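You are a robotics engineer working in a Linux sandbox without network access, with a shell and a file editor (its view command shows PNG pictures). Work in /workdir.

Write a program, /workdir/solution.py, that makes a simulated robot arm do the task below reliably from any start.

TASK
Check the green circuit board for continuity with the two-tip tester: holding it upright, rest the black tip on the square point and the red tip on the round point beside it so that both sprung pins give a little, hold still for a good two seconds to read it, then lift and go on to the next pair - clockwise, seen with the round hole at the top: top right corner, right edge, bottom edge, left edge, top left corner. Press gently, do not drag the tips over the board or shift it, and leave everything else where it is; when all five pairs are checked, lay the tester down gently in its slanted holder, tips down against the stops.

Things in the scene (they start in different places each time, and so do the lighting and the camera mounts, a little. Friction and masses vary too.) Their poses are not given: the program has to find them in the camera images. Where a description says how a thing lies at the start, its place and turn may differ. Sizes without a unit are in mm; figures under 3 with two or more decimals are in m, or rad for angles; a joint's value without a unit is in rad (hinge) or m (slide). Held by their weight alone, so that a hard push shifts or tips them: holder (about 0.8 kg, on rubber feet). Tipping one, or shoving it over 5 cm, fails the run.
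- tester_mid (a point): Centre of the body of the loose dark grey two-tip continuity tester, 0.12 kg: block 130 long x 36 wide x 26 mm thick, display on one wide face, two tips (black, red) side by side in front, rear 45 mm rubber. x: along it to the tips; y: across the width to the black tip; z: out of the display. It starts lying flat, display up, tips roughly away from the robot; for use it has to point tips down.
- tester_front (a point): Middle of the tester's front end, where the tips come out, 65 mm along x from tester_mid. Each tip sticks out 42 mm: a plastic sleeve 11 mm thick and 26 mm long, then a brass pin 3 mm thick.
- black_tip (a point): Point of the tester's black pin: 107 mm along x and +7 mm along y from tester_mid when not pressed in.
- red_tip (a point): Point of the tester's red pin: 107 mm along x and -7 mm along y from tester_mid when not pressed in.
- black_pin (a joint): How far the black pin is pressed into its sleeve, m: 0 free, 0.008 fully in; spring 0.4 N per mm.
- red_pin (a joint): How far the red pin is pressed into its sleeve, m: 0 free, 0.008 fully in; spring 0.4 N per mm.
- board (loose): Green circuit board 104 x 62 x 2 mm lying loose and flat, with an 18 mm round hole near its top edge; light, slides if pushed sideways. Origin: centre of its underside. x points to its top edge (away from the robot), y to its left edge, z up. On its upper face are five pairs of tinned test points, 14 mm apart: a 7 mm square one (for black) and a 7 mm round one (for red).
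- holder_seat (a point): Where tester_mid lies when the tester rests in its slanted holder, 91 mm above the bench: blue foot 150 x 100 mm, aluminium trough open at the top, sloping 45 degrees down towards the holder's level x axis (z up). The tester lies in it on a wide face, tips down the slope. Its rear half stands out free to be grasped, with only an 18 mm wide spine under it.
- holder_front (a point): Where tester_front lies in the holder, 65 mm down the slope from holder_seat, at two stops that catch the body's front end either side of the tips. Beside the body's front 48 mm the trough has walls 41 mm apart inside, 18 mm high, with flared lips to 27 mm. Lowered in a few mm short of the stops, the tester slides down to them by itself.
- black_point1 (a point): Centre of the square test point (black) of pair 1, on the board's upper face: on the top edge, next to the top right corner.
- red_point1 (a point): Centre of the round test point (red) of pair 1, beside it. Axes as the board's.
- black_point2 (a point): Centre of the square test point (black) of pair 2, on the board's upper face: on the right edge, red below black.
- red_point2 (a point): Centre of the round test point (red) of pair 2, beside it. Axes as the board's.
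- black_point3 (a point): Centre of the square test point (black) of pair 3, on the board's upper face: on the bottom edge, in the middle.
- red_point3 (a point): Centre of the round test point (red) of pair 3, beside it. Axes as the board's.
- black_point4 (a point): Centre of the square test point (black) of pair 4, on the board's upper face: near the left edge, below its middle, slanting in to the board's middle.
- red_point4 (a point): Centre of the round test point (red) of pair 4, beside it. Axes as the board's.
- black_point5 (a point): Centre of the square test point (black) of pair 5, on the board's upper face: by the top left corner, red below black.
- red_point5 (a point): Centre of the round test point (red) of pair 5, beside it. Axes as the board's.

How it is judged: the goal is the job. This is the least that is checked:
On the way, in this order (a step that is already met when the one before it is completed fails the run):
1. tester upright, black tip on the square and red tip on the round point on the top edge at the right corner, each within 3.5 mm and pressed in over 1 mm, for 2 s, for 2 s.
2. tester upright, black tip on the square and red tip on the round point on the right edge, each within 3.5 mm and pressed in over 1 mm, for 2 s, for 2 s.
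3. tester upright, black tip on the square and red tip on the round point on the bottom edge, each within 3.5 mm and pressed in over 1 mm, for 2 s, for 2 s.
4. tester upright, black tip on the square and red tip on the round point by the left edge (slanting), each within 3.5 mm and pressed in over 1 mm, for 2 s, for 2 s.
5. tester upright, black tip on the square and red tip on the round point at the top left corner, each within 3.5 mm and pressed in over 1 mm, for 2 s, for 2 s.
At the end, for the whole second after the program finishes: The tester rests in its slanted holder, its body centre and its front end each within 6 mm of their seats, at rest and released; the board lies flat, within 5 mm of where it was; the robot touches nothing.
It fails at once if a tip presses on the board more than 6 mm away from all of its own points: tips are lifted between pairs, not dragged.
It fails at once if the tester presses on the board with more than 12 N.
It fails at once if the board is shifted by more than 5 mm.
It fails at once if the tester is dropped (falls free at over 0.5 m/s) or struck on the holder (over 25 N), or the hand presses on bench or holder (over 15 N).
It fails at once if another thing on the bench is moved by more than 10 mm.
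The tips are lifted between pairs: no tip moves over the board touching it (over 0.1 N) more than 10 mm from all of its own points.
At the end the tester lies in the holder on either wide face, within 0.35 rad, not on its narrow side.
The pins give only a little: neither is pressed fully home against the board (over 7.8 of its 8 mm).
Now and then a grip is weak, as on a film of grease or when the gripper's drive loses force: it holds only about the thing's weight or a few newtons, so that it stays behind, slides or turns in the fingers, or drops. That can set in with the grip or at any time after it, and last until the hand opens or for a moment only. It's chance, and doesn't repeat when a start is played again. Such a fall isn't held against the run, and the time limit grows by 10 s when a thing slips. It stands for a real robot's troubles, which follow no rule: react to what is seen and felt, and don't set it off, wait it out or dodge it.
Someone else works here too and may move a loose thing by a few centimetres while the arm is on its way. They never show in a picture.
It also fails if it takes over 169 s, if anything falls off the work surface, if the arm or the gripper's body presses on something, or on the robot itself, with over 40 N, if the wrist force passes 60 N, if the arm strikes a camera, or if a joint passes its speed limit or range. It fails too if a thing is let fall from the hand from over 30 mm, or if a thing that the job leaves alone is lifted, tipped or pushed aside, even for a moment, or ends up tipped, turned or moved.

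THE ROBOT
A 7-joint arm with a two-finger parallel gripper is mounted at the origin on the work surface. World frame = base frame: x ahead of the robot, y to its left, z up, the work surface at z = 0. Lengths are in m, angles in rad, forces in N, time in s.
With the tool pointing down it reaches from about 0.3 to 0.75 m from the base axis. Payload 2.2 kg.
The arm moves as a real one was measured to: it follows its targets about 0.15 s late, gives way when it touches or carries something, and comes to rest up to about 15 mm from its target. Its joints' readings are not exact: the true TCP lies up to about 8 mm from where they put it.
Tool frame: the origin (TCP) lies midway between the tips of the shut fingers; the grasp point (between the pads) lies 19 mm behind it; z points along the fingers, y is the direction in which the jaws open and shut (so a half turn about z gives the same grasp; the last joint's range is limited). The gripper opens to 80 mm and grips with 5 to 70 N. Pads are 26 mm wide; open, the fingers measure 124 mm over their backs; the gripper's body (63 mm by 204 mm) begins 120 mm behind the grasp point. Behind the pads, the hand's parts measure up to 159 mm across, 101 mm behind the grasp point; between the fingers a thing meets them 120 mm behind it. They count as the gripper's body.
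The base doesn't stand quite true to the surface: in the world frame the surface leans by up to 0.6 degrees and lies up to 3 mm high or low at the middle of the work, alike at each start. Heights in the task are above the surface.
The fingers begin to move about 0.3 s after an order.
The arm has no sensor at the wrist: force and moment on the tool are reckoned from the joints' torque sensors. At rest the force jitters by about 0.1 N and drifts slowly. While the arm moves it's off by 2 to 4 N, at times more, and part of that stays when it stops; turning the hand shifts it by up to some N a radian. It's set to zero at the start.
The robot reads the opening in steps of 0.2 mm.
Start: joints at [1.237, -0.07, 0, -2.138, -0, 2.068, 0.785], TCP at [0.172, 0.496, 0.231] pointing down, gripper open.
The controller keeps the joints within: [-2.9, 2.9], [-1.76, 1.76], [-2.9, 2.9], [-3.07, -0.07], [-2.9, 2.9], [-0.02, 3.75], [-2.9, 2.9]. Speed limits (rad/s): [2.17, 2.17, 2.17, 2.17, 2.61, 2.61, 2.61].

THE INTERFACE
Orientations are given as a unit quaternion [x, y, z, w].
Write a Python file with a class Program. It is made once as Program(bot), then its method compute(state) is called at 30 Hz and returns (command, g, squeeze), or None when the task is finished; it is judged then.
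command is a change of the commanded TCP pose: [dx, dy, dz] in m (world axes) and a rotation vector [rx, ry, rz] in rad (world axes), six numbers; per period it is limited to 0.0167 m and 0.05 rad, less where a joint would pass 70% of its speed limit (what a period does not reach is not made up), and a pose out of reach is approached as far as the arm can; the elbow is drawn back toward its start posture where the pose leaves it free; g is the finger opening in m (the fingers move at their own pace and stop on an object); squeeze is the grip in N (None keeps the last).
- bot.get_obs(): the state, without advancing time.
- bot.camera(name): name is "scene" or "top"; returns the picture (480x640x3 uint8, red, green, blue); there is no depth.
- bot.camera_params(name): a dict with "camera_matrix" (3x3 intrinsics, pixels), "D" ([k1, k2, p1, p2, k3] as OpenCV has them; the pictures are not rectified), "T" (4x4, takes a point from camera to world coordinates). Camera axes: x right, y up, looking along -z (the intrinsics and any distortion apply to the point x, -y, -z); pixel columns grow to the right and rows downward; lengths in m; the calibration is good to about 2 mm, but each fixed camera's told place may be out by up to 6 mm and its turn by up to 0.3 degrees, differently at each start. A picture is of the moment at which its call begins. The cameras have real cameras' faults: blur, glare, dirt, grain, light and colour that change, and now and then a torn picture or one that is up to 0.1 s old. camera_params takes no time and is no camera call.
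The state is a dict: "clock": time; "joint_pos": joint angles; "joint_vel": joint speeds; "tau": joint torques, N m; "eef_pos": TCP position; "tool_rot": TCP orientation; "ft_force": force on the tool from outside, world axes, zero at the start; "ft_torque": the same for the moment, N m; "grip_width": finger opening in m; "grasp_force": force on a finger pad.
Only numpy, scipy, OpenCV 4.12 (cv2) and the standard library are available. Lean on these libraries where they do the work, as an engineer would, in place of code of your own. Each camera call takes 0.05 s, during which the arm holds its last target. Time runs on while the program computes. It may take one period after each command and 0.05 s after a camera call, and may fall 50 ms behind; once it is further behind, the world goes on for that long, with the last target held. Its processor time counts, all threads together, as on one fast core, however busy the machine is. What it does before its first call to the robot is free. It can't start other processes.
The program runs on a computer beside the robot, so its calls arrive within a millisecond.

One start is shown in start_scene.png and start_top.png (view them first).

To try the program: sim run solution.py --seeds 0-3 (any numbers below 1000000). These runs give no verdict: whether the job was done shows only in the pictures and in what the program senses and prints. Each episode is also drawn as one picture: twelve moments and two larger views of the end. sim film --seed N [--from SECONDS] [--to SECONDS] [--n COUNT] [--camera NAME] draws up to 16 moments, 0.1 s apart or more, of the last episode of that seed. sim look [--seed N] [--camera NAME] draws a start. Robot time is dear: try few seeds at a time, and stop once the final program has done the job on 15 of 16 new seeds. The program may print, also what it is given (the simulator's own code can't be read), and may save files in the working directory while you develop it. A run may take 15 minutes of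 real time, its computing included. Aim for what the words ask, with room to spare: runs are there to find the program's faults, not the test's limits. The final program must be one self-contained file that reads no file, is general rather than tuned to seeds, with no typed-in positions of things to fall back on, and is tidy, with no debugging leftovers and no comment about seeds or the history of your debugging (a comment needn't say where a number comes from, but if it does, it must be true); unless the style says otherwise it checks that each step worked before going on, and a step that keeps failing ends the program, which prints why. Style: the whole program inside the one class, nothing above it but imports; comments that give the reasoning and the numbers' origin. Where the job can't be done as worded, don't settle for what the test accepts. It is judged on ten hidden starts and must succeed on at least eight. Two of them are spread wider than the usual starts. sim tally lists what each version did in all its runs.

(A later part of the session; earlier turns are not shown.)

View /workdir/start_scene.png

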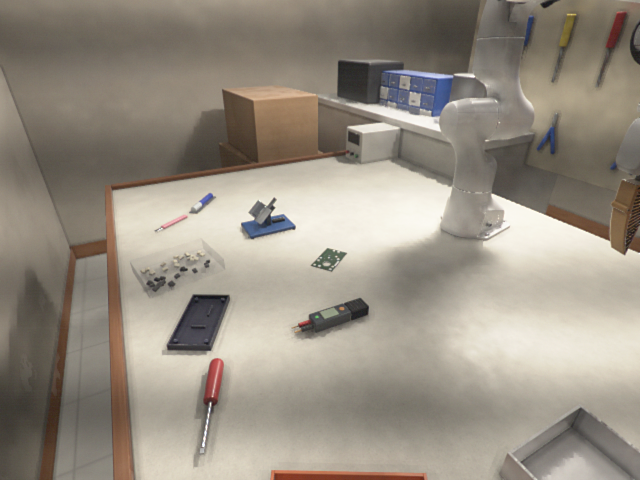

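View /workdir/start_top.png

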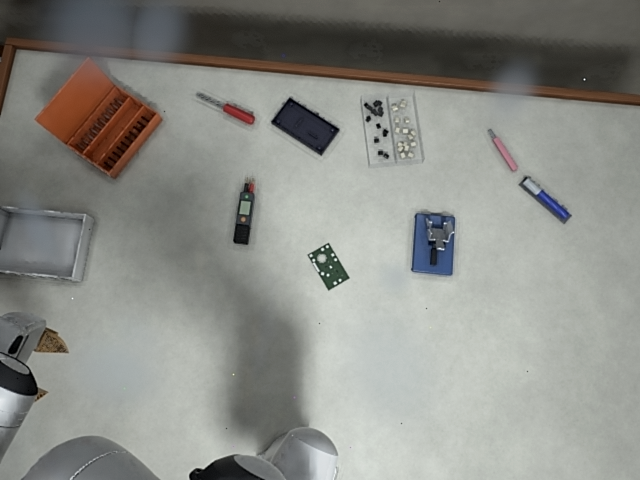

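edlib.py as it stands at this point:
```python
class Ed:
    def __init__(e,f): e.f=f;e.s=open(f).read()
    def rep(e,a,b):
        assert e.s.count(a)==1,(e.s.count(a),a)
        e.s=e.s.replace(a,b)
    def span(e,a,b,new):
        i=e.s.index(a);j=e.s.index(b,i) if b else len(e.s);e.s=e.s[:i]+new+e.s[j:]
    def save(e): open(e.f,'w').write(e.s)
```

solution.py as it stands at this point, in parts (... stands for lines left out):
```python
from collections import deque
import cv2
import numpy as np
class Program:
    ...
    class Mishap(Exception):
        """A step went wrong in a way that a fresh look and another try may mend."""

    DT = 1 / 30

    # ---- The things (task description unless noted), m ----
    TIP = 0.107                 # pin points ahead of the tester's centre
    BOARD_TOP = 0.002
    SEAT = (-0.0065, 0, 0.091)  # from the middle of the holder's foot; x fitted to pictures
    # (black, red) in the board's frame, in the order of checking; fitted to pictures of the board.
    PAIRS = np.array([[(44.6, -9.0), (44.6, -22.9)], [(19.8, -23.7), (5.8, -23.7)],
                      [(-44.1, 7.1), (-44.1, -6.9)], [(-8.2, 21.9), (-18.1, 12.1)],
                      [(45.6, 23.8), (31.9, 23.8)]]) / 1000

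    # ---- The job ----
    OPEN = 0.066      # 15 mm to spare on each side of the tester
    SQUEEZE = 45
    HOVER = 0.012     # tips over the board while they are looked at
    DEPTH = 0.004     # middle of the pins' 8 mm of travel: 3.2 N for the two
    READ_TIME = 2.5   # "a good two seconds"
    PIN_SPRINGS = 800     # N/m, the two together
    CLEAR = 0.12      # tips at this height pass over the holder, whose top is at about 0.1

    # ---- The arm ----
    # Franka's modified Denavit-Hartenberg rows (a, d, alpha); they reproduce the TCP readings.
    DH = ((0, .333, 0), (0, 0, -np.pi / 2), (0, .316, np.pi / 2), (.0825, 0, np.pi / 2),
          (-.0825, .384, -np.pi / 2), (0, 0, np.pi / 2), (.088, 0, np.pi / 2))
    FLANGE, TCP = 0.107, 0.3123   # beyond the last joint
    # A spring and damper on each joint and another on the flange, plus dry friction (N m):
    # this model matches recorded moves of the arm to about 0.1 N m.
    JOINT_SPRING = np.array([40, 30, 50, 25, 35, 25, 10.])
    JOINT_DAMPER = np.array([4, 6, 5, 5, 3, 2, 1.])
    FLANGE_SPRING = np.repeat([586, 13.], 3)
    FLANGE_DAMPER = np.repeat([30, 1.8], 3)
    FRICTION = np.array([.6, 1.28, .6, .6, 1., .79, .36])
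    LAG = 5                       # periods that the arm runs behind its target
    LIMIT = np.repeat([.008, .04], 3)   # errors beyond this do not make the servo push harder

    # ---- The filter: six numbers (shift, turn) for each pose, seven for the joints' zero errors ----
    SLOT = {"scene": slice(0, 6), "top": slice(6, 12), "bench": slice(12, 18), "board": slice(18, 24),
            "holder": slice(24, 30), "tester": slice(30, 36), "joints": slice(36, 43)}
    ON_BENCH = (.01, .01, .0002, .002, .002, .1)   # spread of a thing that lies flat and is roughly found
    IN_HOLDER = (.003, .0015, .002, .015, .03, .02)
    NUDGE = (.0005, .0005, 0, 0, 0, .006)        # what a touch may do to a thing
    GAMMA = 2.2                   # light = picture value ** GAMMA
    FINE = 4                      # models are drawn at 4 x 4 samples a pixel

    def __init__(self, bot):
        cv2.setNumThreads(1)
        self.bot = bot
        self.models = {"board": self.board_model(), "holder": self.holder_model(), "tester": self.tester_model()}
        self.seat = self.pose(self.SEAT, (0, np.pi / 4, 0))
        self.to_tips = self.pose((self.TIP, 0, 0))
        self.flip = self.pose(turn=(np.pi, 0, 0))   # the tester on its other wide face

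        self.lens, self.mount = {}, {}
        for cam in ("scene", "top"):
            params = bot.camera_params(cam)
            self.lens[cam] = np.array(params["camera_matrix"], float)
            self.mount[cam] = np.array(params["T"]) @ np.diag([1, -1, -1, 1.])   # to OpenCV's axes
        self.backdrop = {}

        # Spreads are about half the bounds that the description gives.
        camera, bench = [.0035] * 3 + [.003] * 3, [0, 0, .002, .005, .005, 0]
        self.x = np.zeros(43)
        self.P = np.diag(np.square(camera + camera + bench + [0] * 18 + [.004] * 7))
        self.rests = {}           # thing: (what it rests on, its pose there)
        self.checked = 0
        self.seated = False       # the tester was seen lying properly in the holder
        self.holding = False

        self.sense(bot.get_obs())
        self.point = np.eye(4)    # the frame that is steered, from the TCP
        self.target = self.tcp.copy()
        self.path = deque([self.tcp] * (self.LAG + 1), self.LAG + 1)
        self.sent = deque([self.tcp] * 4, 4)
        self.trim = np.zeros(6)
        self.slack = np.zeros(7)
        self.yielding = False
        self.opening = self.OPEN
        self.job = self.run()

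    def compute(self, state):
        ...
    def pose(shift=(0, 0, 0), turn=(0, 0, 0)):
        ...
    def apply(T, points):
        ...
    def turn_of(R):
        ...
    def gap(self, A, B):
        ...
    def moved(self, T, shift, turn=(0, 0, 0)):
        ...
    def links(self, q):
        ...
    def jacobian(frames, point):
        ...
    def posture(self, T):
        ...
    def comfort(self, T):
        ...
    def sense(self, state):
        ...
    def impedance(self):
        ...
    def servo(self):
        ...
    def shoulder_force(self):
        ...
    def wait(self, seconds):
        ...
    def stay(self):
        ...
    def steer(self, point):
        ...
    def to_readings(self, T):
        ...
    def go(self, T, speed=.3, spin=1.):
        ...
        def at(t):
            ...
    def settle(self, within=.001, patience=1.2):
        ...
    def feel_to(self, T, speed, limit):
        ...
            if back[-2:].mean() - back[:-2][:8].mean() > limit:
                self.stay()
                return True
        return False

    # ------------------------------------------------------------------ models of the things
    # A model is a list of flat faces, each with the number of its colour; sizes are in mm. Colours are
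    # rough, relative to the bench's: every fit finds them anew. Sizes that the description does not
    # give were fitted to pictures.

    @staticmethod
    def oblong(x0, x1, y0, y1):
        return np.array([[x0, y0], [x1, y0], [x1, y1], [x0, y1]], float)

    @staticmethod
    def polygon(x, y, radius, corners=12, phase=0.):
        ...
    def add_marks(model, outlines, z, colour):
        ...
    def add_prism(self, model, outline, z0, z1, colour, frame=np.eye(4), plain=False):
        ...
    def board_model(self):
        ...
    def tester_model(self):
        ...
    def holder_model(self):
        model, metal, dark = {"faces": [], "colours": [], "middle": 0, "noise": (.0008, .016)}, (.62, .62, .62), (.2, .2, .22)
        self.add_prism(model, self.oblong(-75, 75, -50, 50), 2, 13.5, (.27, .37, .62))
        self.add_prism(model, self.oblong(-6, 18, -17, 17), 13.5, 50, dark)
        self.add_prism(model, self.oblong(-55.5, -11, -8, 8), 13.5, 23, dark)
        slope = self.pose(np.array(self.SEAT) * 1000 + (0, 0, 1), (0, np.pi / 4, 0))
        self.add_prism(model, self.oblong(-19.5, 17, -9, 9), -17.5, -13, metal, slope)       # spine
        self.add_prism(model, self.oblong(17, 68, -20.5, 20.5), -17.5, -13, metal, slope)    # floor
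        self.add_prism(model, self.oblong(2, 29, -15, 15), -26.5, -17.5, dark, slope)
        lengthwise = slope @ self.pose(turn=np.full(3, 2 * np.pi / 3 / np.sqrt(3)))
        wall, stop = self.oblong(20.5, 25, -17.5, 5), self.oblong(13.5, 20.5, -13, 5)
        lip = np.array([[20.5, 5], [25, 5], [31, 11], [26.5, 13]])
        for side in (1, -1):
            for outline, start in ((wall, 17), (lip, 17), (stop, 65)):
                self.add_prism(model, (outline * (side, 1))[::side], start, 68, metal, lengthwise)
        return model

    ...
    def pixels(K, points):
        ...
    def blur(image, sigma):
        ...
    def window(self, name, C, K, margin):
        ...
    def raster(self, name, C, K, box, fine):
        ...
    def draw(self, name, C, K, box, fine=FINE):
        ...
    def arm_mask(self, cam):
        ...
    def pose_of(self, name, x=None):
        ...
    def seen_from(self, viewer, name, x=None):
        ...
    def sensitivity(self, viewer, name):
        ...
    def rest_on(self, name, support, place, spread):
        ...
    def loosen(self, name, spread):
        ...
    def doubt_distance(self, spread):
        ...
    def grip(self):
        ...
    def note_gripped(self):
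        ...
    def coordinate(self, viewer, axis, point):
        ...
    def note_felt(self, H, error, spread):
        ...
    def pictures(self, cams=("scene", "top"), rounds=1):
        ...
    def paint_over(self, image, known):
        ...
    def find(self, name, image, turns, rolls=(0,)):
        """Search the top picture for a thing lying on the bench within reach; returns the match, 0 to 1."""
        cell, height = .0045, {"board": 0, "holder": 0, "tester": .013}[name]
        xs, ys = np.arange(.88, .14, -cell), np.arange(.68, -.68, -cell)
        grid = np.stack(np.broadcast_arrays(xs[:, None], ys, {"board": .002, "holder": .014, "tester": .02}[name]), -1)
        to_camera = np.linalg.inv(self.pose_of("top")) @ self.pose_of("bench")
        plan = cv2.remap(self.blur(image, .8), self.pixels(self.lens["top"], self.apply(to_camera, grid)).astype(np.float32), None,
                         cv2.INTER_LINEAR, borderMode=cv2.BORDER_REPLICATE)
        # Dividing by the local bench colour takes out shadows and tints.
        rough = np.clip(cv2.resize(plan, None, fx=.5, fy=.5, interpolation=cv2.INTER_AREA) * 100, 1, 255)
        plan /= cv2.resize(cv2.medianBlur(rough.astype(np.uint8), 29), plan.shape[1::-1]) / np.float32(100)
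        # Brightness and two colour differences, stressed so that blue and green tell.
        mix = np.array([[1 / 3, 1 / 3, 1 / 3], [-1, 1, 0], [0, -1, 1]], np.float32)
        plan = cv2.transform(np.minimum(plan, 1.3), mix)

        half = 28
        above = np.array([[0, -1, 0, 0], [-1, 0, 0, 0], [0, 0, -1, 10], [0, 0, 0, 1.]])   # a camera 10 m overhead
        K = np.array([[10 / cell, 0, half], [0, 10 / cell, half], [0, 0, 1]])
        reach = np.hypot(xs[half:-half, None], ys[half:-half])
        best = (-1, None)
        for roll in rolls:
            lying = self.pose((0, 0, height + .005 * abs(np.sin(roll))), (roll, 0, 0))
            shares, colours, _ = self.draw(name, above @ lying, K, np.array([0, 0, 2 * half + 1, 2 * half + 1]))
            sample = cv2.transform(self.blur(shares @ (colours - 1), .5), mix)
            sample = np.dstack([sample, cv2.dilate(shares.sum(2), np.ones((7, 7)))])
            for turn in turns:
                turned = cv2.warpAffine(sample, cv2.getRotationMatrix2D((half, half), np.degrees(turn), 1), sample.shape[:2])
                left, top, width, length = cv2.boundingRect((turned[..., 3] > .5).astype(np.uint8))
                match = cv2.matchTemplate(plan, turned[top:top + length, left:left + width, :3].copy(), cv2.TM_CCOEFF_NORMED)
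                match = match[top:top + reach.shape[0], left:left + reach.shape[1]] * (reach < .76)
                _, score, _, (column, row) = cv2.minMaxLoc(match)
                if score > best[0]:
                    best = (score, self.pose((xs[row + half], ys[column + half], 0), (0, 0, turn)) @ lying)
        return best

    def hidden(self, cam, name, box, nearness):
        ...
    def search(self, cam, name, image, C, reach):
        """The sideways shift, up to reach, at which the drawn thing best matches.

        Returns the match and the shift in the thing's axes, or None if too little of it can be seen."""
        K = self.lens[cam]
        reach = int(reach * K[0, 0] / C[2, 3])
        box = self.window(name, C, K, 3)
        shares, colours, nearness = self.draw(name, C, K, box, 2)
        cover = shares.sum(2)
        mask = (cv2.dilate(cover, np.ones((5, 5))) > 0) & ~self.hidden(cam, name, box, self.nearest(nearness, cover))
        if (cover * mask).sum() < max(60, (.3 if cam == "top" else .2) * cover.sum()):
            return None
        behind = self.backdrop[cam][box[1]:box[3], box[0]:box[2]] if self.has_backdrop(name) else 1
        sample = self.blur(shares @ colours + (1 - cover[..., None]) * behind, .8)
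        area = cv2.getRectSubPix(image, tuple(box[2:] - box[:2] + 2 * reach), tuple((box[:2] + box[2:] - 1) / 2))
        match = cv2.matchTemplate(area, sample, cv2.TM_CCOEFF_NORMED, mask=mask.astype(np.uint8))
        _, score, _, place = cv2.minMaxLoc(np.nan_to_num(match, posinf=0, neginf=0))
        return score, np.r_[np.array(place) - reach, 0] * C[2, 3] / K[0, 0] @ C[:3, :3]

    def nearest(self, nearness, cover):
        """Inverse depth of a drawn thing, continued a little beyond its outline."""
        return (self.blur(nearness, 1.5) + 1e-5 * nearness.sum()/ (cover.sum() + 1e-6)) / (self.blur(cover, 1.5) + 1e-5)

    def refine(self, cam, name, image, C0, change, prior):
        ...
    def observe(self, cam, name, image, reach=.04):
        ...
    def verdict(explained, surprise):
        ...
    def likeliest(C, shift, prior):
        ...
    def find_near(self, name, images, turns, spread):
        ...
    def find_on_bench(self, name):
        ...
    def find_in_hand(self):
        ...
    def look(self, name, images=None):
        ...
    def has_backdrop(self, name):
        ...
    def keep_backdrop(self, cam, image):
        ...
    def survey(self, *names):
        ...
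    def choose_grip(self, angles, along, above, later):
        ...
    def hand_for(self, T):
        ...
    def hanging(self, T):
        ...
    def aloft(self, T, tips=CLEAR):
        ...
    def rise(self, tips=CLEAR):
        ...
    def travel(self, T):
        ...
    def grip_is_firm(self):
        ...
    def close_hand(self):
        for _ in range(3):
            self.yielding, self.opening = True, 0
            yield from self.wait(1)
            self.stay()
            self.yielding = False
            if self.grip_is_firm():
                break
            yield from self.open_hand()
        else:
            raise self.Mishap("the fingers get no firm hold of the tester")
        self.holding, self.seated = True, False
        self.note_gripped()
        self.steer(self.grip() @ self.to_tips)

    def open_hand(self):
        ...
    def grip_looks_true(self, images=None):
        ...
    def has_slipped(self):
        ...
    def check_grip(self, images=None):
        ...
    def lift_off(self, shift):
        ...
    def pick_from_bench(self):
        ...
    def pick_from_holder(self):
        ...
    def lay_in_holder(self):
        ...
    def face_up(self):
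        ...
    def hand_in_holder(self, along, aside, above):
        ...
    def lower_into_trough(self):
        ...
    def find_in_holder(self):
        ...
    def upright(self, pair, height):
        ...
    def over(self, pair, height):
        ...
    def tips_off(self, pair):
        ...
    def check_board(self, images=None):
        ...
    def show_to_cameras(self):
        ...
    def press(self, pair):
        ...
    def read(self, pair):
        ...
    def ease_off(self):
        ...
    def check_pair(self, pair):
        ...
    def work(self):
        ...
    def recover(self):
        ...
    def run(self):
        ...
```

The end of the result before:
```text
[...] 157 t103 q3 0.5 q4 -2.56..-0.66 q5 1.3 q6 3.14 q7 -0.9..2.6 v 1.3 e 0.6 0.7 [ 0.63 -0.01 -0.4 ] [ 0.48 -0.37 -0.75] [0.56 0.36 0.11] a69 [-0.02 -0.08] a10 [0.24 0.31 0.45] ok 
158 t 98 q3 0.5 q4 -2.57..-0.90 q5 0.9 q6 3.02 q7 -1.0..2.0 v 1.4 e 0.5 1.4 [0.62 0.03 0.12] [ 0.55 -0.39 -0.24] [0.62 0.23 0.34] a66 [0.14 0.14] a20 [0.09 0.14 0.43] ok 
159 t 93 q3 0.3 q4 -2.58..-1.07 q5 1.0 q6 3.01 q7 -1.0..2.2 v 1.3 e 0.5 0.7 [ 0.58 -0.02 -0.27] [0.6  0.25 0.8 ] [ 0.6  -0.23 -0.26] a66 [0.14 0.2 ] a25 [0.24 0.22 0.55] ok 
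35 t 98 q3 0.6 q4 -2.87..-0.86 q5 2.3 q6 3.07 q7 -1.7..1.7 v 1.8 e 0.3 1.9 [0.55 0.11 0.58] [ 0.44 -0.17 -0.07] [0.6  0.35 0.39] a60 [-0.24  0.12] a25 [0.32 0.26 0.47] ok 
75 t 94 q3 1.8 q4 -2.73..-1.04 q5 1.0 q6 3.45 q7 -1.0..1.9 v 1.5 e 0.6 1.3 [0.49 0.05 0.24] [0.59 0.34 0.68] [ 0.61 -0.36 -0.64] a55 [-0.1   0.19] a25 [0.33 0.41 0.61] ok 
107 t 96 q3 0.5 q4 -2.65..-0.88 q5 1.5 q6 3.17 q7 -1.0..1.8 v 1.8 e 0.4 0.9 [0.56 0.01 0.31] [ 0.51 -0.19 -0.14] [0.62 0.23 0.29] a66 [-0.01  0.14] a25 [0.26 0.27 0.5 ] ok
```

```bash
cd /workdir && awk 'length>120{print FILENAME":"NR": "length": "$0}' solution.py; python3 -m pyflakes solution.py 2>&1 | head; python3 - <<'E'
import re
s=open('/workdir/solution.py').read()
for n in re.findall(r'def (\w+)',s)+re.findall(r'^    ([A-Z_]+) *[=,]',s,re.M)+list(set(re.findall(r'self\.(\w+) *=',s))):
    if len(re.findall(r'\b'+n+r'\b',s))<2:print('unused',n)
E
grep -n "seed\|debug" solution.py
```

```text
solution.py:177: 121:         """Room (rad) left before the elbow is stretched, the wrist comes straight and spins, or the last joint stops."""
solution.py:366: 135:         for (w, h, c), start, end, colour in (((17.4, 12.7, 1.2), -19.7, 63.8, (.3, .3, .32)), ((18, 12.9, 1.9), -63.8, -19.7, black)):
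solution.py:378: 126:         model, metal, dark = {"faces": [], "colours": [], "middle": 0, "noise": (.0008, .016)}, (.62, .62, .62), (.2, .2, .22)
solution.py:545: 124:                 images[cam] = images[cam] + np.maximum(np.minimum(a, b), np.minimum(np.maximum(a, b), self.bot.camera(cam)))
solution.py:563: 131:         plan = cv2.remap(self.blur(image, .8), self.pixels(self.lens["top"], self.apply(to_camera, grid)).astype(np.float32), None,
solution.py:583: 125:                 turned = cv2.warpAffine(sample, cv2.getRotationMatrix2D((half, half), np.degrees(turn), 1), sample.shape[:2])
solution.py:585: 125:                 match = cv2.matchTemplate(plan, turned[top:top + length, left:left + width, :3].copy(), cv2.TM_CCOEFF_NORMED)
solution.py:647: 121:             behind = backdrop * self.paint_over(np.minimum(light / backdrop, 3), (cv2.dilate(cover, rim) == 0) & ~hidden)
solution.py:660: 121:                 shades = np.linalg.solve(A.T @ (A * trust) + pull, A.T @ (wanted * trust) + pull @ colours ** self.GAMMA)
solution.py:666: 127:             dv, du = ((f - c * behind)[used] for f, c in zip(np.gradient(front, axis=(0, 1)), np.gradient(cover, axis=(0, 1))))
solution.py:675: 137:             J = (np.dstack([J, cv2.Laplacian(drawing, -1)[used], np.hypot(du, dv)]) * (scale * np.sqrt(trust))[..., None]).reshape(-1, 8)
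solution.py:702: 133:         change, spread, explained = max((self.refine(cam, name, image, C, start, prior) for start in starts), key=lambda fit: fit[2])
solution.py:730: 124:         return np.r_[prior[:3, :3] @ across.T @ np.linalg.solve(across @ prior[:3, :3] @ across.T, across @ shift), 0, 0, 0]
solution.py:820: 134:                 grip = upper @ self.pose((along, 0, above), (0, np.radians(angle - 90), 0)) @ self.flip @ self.pose(turn=(0, 0, roll))
solution.py:821: 126:                 options.append((min(.3, *(self.comfort(T @ grip) for T in (self.pose_of("tester"), *later))) - penalty, grip))
solution.py:1020: 127:         if not (self.look("tester") or self.find_near("tester", self.pictures(), [np.eye(4)], [.01, .005, .007, .15, .1, .1])):
solution.py:1032: 125:         tips = self.pose((*(black + red) / 2, self.BOARD_TOP + height), (0, 0, np.arctan2(*(black - red)[::-1]) - np.pi / 2))
solution.py:1063: 137:         T = self.pose(turn=(0, 0, np.arctan2(board[1], board[0]) + np.radians(40))) @ self.pose(turn=(0, np.radians(-32), 0)) @ self.flip
unused __init__
unused compute
```

```bash
cd /workdir && python3 - <<'E'
from edlib import *
e=Ed('solution.py')
e.rep('''"""Room (rad) left before the elbow is stretched, the wrist comes straight and spins, or the last joint stops."""''',
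'''"""Weighted room (rad) before the elbow is stretched, the wrist comes straight or the last joint stops."""''')
e.rep('''        for (w, h, c), start, end, colour in (((17.4, 12.7, 1.2), -19.7, 63.8, (.3, .3, .32)), ((18, 12.9, 1.9), -63.8, -19.7, black)):
''','''        body, rubber = ((17.4, 12.7, 1.2), -19.7, 63.8, (.3, .3, .32)), ((18, 12.9, 1.9), -63.8, -19.7, black)
        for (w, h, c), start, end, colour in (body, rubber):
''')
e.rep('''        model, metal, dark = {"faces": [], "colours": [], "middle": 0, "noise": (.0008, .016)}, (.62, .62, .62), (.2, .2, .22)
''','''        model = {"faces": [], "colours": [], "middle": 0, "noise": (.0008, .016)}
        metal, dark = (.62, .62, .62), (.2, .2, .22)
''')
e.rep('''        slope = self.pose(np.array(self.SEAT) * 1000 + (0, 0, 1), (0, np.pi / 4, 0))
''','''        slope = self.pose(np.array(self.SEAT) * 1000 + (0, 0, 1), (0, np.pi / 4, 0))   # the trough's axes
''')
e.rep('''                images[cam] = images[cam] + np.maximum(np.minimum(a, b), np.minimum(np.maximum(a, b), self.bot.camera(cam)))
''','''                images[cam] = images[cam] + np.clip(self.bot.camera(cam), np.minimum(a, b), np.maximum(a, b))
''')
e.rep('''        plan = cv2.remap(self.blur(image, .8), self.pixels(self.lens["top"], self.apply(to_camera, grid)).astype(np.float32), None,
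                         cv2.INTER_LINEAR, borderMode=cv2.BORDER_REPLICATE)
''','''        source = self.pixels(self.lens["top"], self.apply(to_camera, grid)).astype(np.float32)
        plan = cv2.remap(self.blur(image, .8), source, None, cv2.INTER_LINEAR, borderMode=cv2.BORDER_REPLICATE)
''')
e.rep('''                turned = cv2.warpAffine(sample, cv2.getRotationMatrix2D((half, half), np.degrees(turn), 1), sample.shape[:2])
''','''                turning = cv2.getRotationMatrix2D((half, half), np.degrees(turn), 1)
                turned = cv2.warpAffine(sample, turning, sample.shape[:2])
''')
e.rep('''                match = cv2.matchTemplate(plan, turned[top:top + length, left:left + width, :3].copy(), cv2.TM_CCOEFF_NORMED)
''','''                turned = turned[top:top + length, left:left + width, :3].copy()
                match = cv2.matchTemplate(plan, turned, cv2.TM_CCOEFF_NORMED)
''')
e.rep('''            behind = backdrop * self.paint_over(np.minimum(light / backdrop, 3), (cv2.dilate(cover, rim) == 0) & ~hidden)
''','''            around = (cv2.dilate(cover, rim) == 0) & ~hidden
            behind = backdrop * self.paint_over(np.minimum(light / backdrop, 3), around)
''')
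e.rep('''                shades = np.linalg.solve(A.T @ (A * trust) + pull, A.T @ (wanted * trust) + pull @ colours ** self.GAMMA)
''','''                shades = np.linalg.solve(A.T @ (A * trust) + pull,
                                         A.T @ (wanted * trust) + pull @ colours ** self.GAMMA)
''')
e.rep('''            dv, du = ((f - c * behind)[used] for f, c in zip(np.gradient(front, axis=(0, 1)), np.gradient(cover, axis=(0, 1))))
''','''            dv, du = ((np.gradient(front, axis=i) - np.gradient(cover, axis=i) * behind)[used] for i in (0, 1))
''')
e.rep('''            J = (np.dstack([J, cv2.Laplacian(drawing, -1)[used], np.hypot(du, dv)]) * (scale * np.sqrt(trust))[..., None]).reshape(-1, 8)
''','''            J = np.dstack([J, cv2.Laplacian(drawing, -1)[used], np.hypot(du, dv)])
            J = (J * (scale * np.sqrt(trust))[..., None]).reshape(-1, 8)
''')
e.rep('''        change, spread, explained = max((self.refine(cam, name, image, C, start, prior) for start in starts), key=lambda fit: fit[2])
''','''        fits = [self.refine(cam, name, image, C, start, prior) for start in starts]
        change, spread, explained = max(fits, key=lambda fit: fit[2])
''')
e.rep('''        return np.r_[prior[:3, :3] @ across.T @ np.linalg.solve(across @ prior[:3, :3] @ across.T, across @ shift), 0, 0, 0]
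''','''        linked = prior[:3, :3] @ across.T
        return np.r_[linked @ np.linalg.solve(across @ linked, across @ shift), 0, 0, 0]
''')
e.rep('''                grip = upper @ self.pose((along, 0, above), (0, np.radians(angle - 90), 0)) @ self.flip @ self.pose(turn=(0, 0, roll))
                options.append((min(.3, *(self.comfort(T @ grip) for T in (self.pose_of("tester"), *later))) - penalty, grip))
''','''                grip = upper @ self.pose((along, 0, above), (0, np.radians(angle - 90), 0))
                grip = grip @ self.flip @ self.pose(turn=(0, 0, roll))
                room = min(self.comfort(T @ grip) for T in (self.pose_of("tester"), *later))
                options.append((min(room, .3) - penalty, grip))   # 0.3 is plenty; then the earlier angle wins
''')
e.rep('''        if not (self.look("tester") or self.find_near("tester", self.pictures(), [np.eye(4)], [.01, .005, .007, .15, .1, .1])):
''','''        askew = (.01, .005, .007, .15, .1, .1)
        if not (self.look("tester") or self.find_near("tester", self.pictures(), [np.eye(4)], askew)):
''')
e.rep('''        tips = self.pose((*(black + red) / 2, self.BOARD_TOP + height), (0, 0, np.arctan2(*(black - red)[::-1]) - np.pi / 2))
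''','''        heading = np.arctan2(*(black - red)[::-1]) - np.pi / 2
        tips = self.pose((*(black + red) / 2, self.BOARD_TOP + height), (0, 0, heading))
''')
e.rep('''        T = self.pose(turn=(0, 0, np.arctan2(board[1], board[0]) + np.radians(40))) @ self.pose(turn=(0, np.radians(-32), 0)) @ self.flip
''','''        heading = np.arctan2(board[1], board[0]) + np.radians(40)
        T = self.pose(turn=(0, 0, heading)) @ self.pose(turn=(0, np.radians(-32), 0)) @ self.flip
''')
e.rep('nearness.sum()/ (','nearness.sum() / (')
e.rep('''        """Search the top picture for a thing lying on the bench within reach; returns the match, 0 to 1."""''',
'''        """Search the top picture for a thing on the bench within reach; returns the match (0 to 1) and its place."""''')
e.rep('''    OPEN = 0.066      # 15 mm to spare on each side of the tester
    SQUEEZE = 45
    HOVER = 0.012     # tips over the board while they are looked at
    DEPTH = 0.004     # middle of the pins' 8 mm of travel: 3.2 N for the two
    READ_TIME = 2.5   # "a good two seconds"
    PIN_SPRINGS = 800     # N/m, the two together
    CLEAR = 0.12      # tips at this height pass over the holder, whose top is at about 0.1
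''','''    OPEN = 0.066        # 15 mm to spare on each side of the tester
    SQUEEZE = 45        # N: far above its 1.2 N weight, so that the pins cannot turn it in the fingers
    HOVER = 0.012       # tips over the board while they are looked at
    DEPTH = 0.004       # middle of the pins' 8 mm of travel: 3.2 N for the two
    READ_TIME = 2.5     # "a good two seconds"
    CLEAR = 0.12        # tips at this height pass over the holder, whose top is at about 0.1
''')
e.rep('''    BOARD_TOP = 0.002
''','''    PIN_SPRINGS = 800           # N/m, the two together
    BOARD_TOP = 0.002
''')
e.rep('''    LAG = 5                       # periods that the arm runs behind its target
''','''    LAG = 5                             # periods that the arm runs behind its target
''')
e.rep('''    NUDGE = (.0005, .0005, 0, 0, 0, .006)        # what a touch may do to a thing
    GAMMA = 2.2                   # light = picture value ** GAMMA
    FINE = 4                      # models are drawn at 4 x 4 samples a pixel
''','''    NUDGE = (.0005, .0005, 0, 0, 0, .006)          # what a touch may do to a thing

    # ---- Pictures ----
    GAMMA = 2.2   # light = picture value ** GAMMA
    FINE = 4      # models are drawn at 4 x 4 samples a pixel
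''')
e.rep('''    IN_HOLDER = (.003, .0015, .002, .015, .03, .02)
''','''    IN_HOLDER = (.003, .0015, .002, .015, .03, .02)   # the same for the tester in the trough
''')
e.rep('''.002, .002, .1)   # spread of a thing that lies flat''','''.002, .002, .1)      # spread of a thing that lies flat''')
e.rep('''.006)          # what a touch''','''.006)             # what a touch''')
e.rep('''        # Spreads are about half the bounds that the description gives.
''','''        # Spreads of cameras and bench are 0.5 to 0.7 of the description's bounds; the joints' amounts to
        # some mm at the TCP.
''')
e.rep('''    # rough, relative to the bench's: every fit finds them anew. Sizes that the description does not
    # give were fitted to pictures.
''','''    # rough, relative to the bench's: every fit finds them anew. Sizes are the description's, filled in
    # and trimmed by fitting to pictures. "noise" is how far one fit is trusted (m, rad), turning about
    # the point "middle" on the thing's x axis.
''')
e.rep('''        """The sideways shift, up to reach, at which the drawn thing best matches.
''','''        """Slide the thing, drawn at C, across the picture by up to reach (m) to where it matches best.
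''')
e.rep('''        self.backdrop = {}
''','''        self.backdrop = {}        # camera: its picture without tester and arm
''')
e.rep('''        self.checked = 0
''','''        self.checked = 0          # pairs done
''')
e.save()
E
awk 'length>120{print FILENAME":"NR": "length": "$0}' solution.py; sed -n 20,100p solution.py; python3 - <<'E'
import pickle,glob
import numpy as np
a,b,c=[np.random.randint(0,255,(480,640,3),dtype='u1') for _ in range(3)]
import time
t=time.time()
for _ in range(50):x=np.clip(c,np.minimum(a,b),np.maximum(a,b))
print((time.time()-t)/50);t=time.time()
for _ in range(50):y=np.maximum(np.minimum(a, b), np.minimum(np.maximum(a, b),c))
print((time.time()-t)/50,(x==y).all())
E
```

```text
solution.py:631: 121:         return (self.blur(nearness, 1.5) + 1e-5 * nearness.sum() / (cover.sum() + 1e-6)) / (self.blur(cover, 1.5) + 1e-5)
    """

    class Mishap(Exception):
        """A step went wrong in a way that a fresh look and another try may mend."""

    DT = 1 / 30

    # ---- The things (task description unless noted), m ----
    TIP = 0.107                 # pin points ahead of the tester's centre
    PIN_SPRINGS = 800           # N/m, the two together
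    BOARD_TOP = 0.002
    SEAT = (-0.0065, 0, 0.091)  # from the middle of the holder's foot; x fitted to pictures
    # (black, red) in the board's frame, in the order of checking; fitted to pictures of the board.
    PAIRS = np.array([[(44.6, -9.0), (44.6, -22.9)], [(19.8, -23.7), (5.8, -23.7)],
                      [(-44.1, 7.1), (-44.1, -6.9)], [(-8.2, 21.9), (-18.1, 12.1)],
                      [(45.6, 23.8), (31.9, 23.8)]]) / 1000

    # ---- The job ----
    OPEN = 0.066        # 15 mm to spare on each side of the tester
    SQUEEZE = 45        # N: far above its 1.2 N weight, so that the pins cannot turn it in the fingers
    HOVER = 0.012       # tips over the board while they are looked at
    DEPTH = 0.004       # middle of the pins' 8 mm of travel: 3.2 N for the two
    READ_TIME = 2.5     # "a good two seconds"
    CLEAR = 0.12        # tips at this height pass over the holder, whose top is at about 0.1

    # ---- The arm ----
    # Franka's modified Denavit-Hartenberg rows (a, d, alpha); they reproduce the TCP readings.
    DH = ((0, .333, 0), (0, 0, -np.pi / 2), (0, .316, np.pi / 2), (.0825, 0, np.pi / 2),
          (-.0825, .384, -np.pi / 2), (0, 0, np.pi / 2), (.088, 0, np.pi / 2))
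    FLANGE, TCP = 0.107, 0.3123   # beyond the last joint
    # A spring and damper on each joint and another on the flange, plus dry friction (N m):
    # this model matches recorded moves of the arm to about 0.1 N m.
    JOINT_SPRING = np.array([40, 30, 50, 25, 35, 25, 10.])
    JOINT_DAMPER = np.array([4, 6, 5, 5, 3, 2, 1.])
    FLANGE_SPRING = np.repeat([586, 13.], 3)
    FLANGE_DAMPER = np.repeat([30, 1.8], 3)
    FRICTION = np.array([.6, 1.28, .6, .6, 1., .79, .36])
    LAG = 5                             # periods that the arm runs behind its target
    LIMIT = np.repeat([.008, .04], 3)   # errors beyond this do not make the servo push harder

    # ---- The filter: six numbers (shift, turn) for each pose, seven for the joints' zero errors ----
    SLOT = {"scene": slice(0, 6), "top": slice(6, 12), "bench": slice(12, 18), "board": slice(18, 24),
            "holder": slice(24, 30), "tester": slice(30, 36), "joints": slice(36, 43)}
    ON_BENCH = (.01, .01, .0002, .002, .002, .1)      # spread of a thing that lies flat and is roughly found
    IN_HOLDER = (.003, .0015, .002, .015, .03, .02)   # the same for the tester in the trough
    NUDGE = (.0005, .0005, 0, 0, 0, .006)             # what a touch may do to a thing

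    # ---- Pictures ----
    GAMMA = 2.2   # light = picture value ** GAMMA
    FINE = 4      # models are drawn at 4 x 4 samples a pixel

    def __init__(self, bot):
        cv2.setNumThreads(1)
        self.bot = bot
        self.models = {"board": self.board_model(), "holder": self.holder_model(), "tester": self.tester_model()}
        self.seat = self.pose(self.SEAT, (0, np.pi / 4, 0))
        self.to_tips = self.pose((self.TIP, 0, 0))
        self.flip = self.pose(turn=(np.pi, 0, 0))   # the tester on its other wide face

        self.lens, self.mount = {}, {}
        for cam in ("scene", "top"):
            params = bot.camera_params(cam)
            self.lens[cam] = np.array(params["camera_matrix"], float)
            self.mount[cam] = np.array(params["T"]) @ np.diag([1, -1, -1, 1.])   # to OpenCV's axes
        self.backdrop = {}        # camera: its picture without tester and arm

        # Spreads of cameras and bench are 0.5 to 0.7 of the description's bounds; the joints' amounts to
        # some mm at the TCP.
        camera, bench = [.0035] * 3 + [.003] * 3, [0, 0, .002, .005, .005, 0]
        self.x = np.zeros(43)
        self.P = np.diag(np.square(camera + camera + bench + [0] * 18 + [.004] * 7))
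        self.rests = {}           # thing: (what it rests on, its pose there)
        self.checked = 0          # pairs done
        self.seated = False       # the tester was seen lying properly in the holder
        self.holding = False

        self.sense(bot.get_obs())
        self.point = np.eye(4)    # the frame that is steered, from the TCP
        self.target = self.tcp.copy()
        self.path = deque([self.tcp] * (self.LAG + 1), self.LAG + 1)
        self.sent = deque([self.tcp] * 4, 4)
0.0010666561126708985
0.0006386375427246093 True
```

```bash
cd /workdir && python3 - <<'E'
from edlib import *
e=Ed('solution.py')
e.rep('''        return (self.blur(nearness, 1.5) + 1e-5 * nearness.sum() / (cover.sum() + 1e-6)) / (self.blur(cover, 1.5) + 1e-5)
''','''        mean = nearness.sum() / (cover.sum() + 1e-6)
        return (self.blur(nearness, 1.5) + 1e-5 * mean) / (self.blur(cover, 1.5) + 1e-5)
''')
e.rep('''        self.path = deque([self.tcp] * (self.LAG + 1), self.LAG + 1)
        self.sent = deque([self.tcp] * 4, 4)
        self.trim = np.zeros(6)
''','''        self.path = deque([self.tcp] * (self.LAG + 1), self.LAG + 1)   # the latest targets
        self.sent = deque([self.tcp] * 4, 4)                           # the latest commanded poses
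        self.trim = np.zeros(6)   # the servo's integral
''')
e.rep('''        self.yielding = False
        self.opening = self.OPEN
''','''        self.yielding = False     # the servo's feedback is off
        self.opening = self.OPEN
''')
e.save()
E
cat solution.py dev_tail.py > dev.py; cat >> dev.py <<'E'
_c=Program.compute
def comp(s,st):
    done=s.__dict__.setdefault('pert',set())
    for k,cond,d in ((0,st['clock']>15,(.025,-.015,.2)),(1,s.checked==2,(-.02,.02,-.15))):
        if cond and k not in done:
            done.add(k);sup,pl=s.rests['board'];s.rests['board']=(sup,pl@s.pose((d[0],d[1],0),(0,0,d[2])));s.say('PERTURB',k)
    return _c(s,st)
Program.compute=comp
E
sim run dev.py --seeds 17 | grep -v "pick_from\|lay_in\|drawn\|printed"
```

```text
seed 17: ran (110.14 s, 6.61 s of it while the program computed)
  peaks (forces smoothed over 0.04 s; joint_speed as a share of its limit): {'wrist_N': 3.71, 'joint_speed': 0.68}
      0.5   a75 [0.11 0.16]
     15.0 PERTURB 0
     29.6   trough ['1.9/2.0', '-0.0/2.0']
     32.0   seat True True [ -1.2  -0.6   0.5  -4.5 -33.4  29.1]
     32.0   a10 [0.06 0.06 0.31]
     37.1 scene board m0.00 e0.59 s1.6 [-14.6 -31.2 -27.4   0.   -0.5  -0.8] unclear
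     37.1 top board m0.00 e0.72 s2.0 [ 11.7   0.3 -39.8  -0.7   1.5  -0.9] unclear
     37.5 scene board m0.00 e0.59 s1.6 [-14.4 -30.9 -27.1   0.   -0.5  -0.8] unclear
     37.5 top board m0.00 e0.72 s1.7 [ 11.5   0.4 -39.1  -0.7   1.5  -0.9] unclear
     55.4   read 1 True knee 1.2/0.4 beside 1.1 h -4.0 F 3.2
     64.3   read 2 True knee -0.0/0.4 beside 0.7 h -3.9 F 2.6
     66.0 PERTURB 1
     68.2 scene board m0.00 e0.57 s5.1 [ -6.9 -48.4 -38.5   2.   -2.   -1.7] unclear
     68.5 scene board m0.00 e0.58 s5.1 [ -6.9 -48.2 -38.3   2.1  -2.1  -1.9] unclear
     75.5   read 3 True knee 0.2/0.4 beside 0.3 h -3.9 F 4.2
     84.6   read 4 True knee 0.4/0.4 beside 0.6 h -3.7 F 5.0
     93.0   read 5 True knee 0.2/0.4 beside 1.2 h -4.1 F 2.5
    105.4   trough ['0.2/2.0', '-0.0/2.0']
    107.8   seat True True [ -0.2  -0.1  -0.1  -2.  -24.6  11.4]
    All five pairs are checked and the tester is in its holder.
    saved r020
1 run
```

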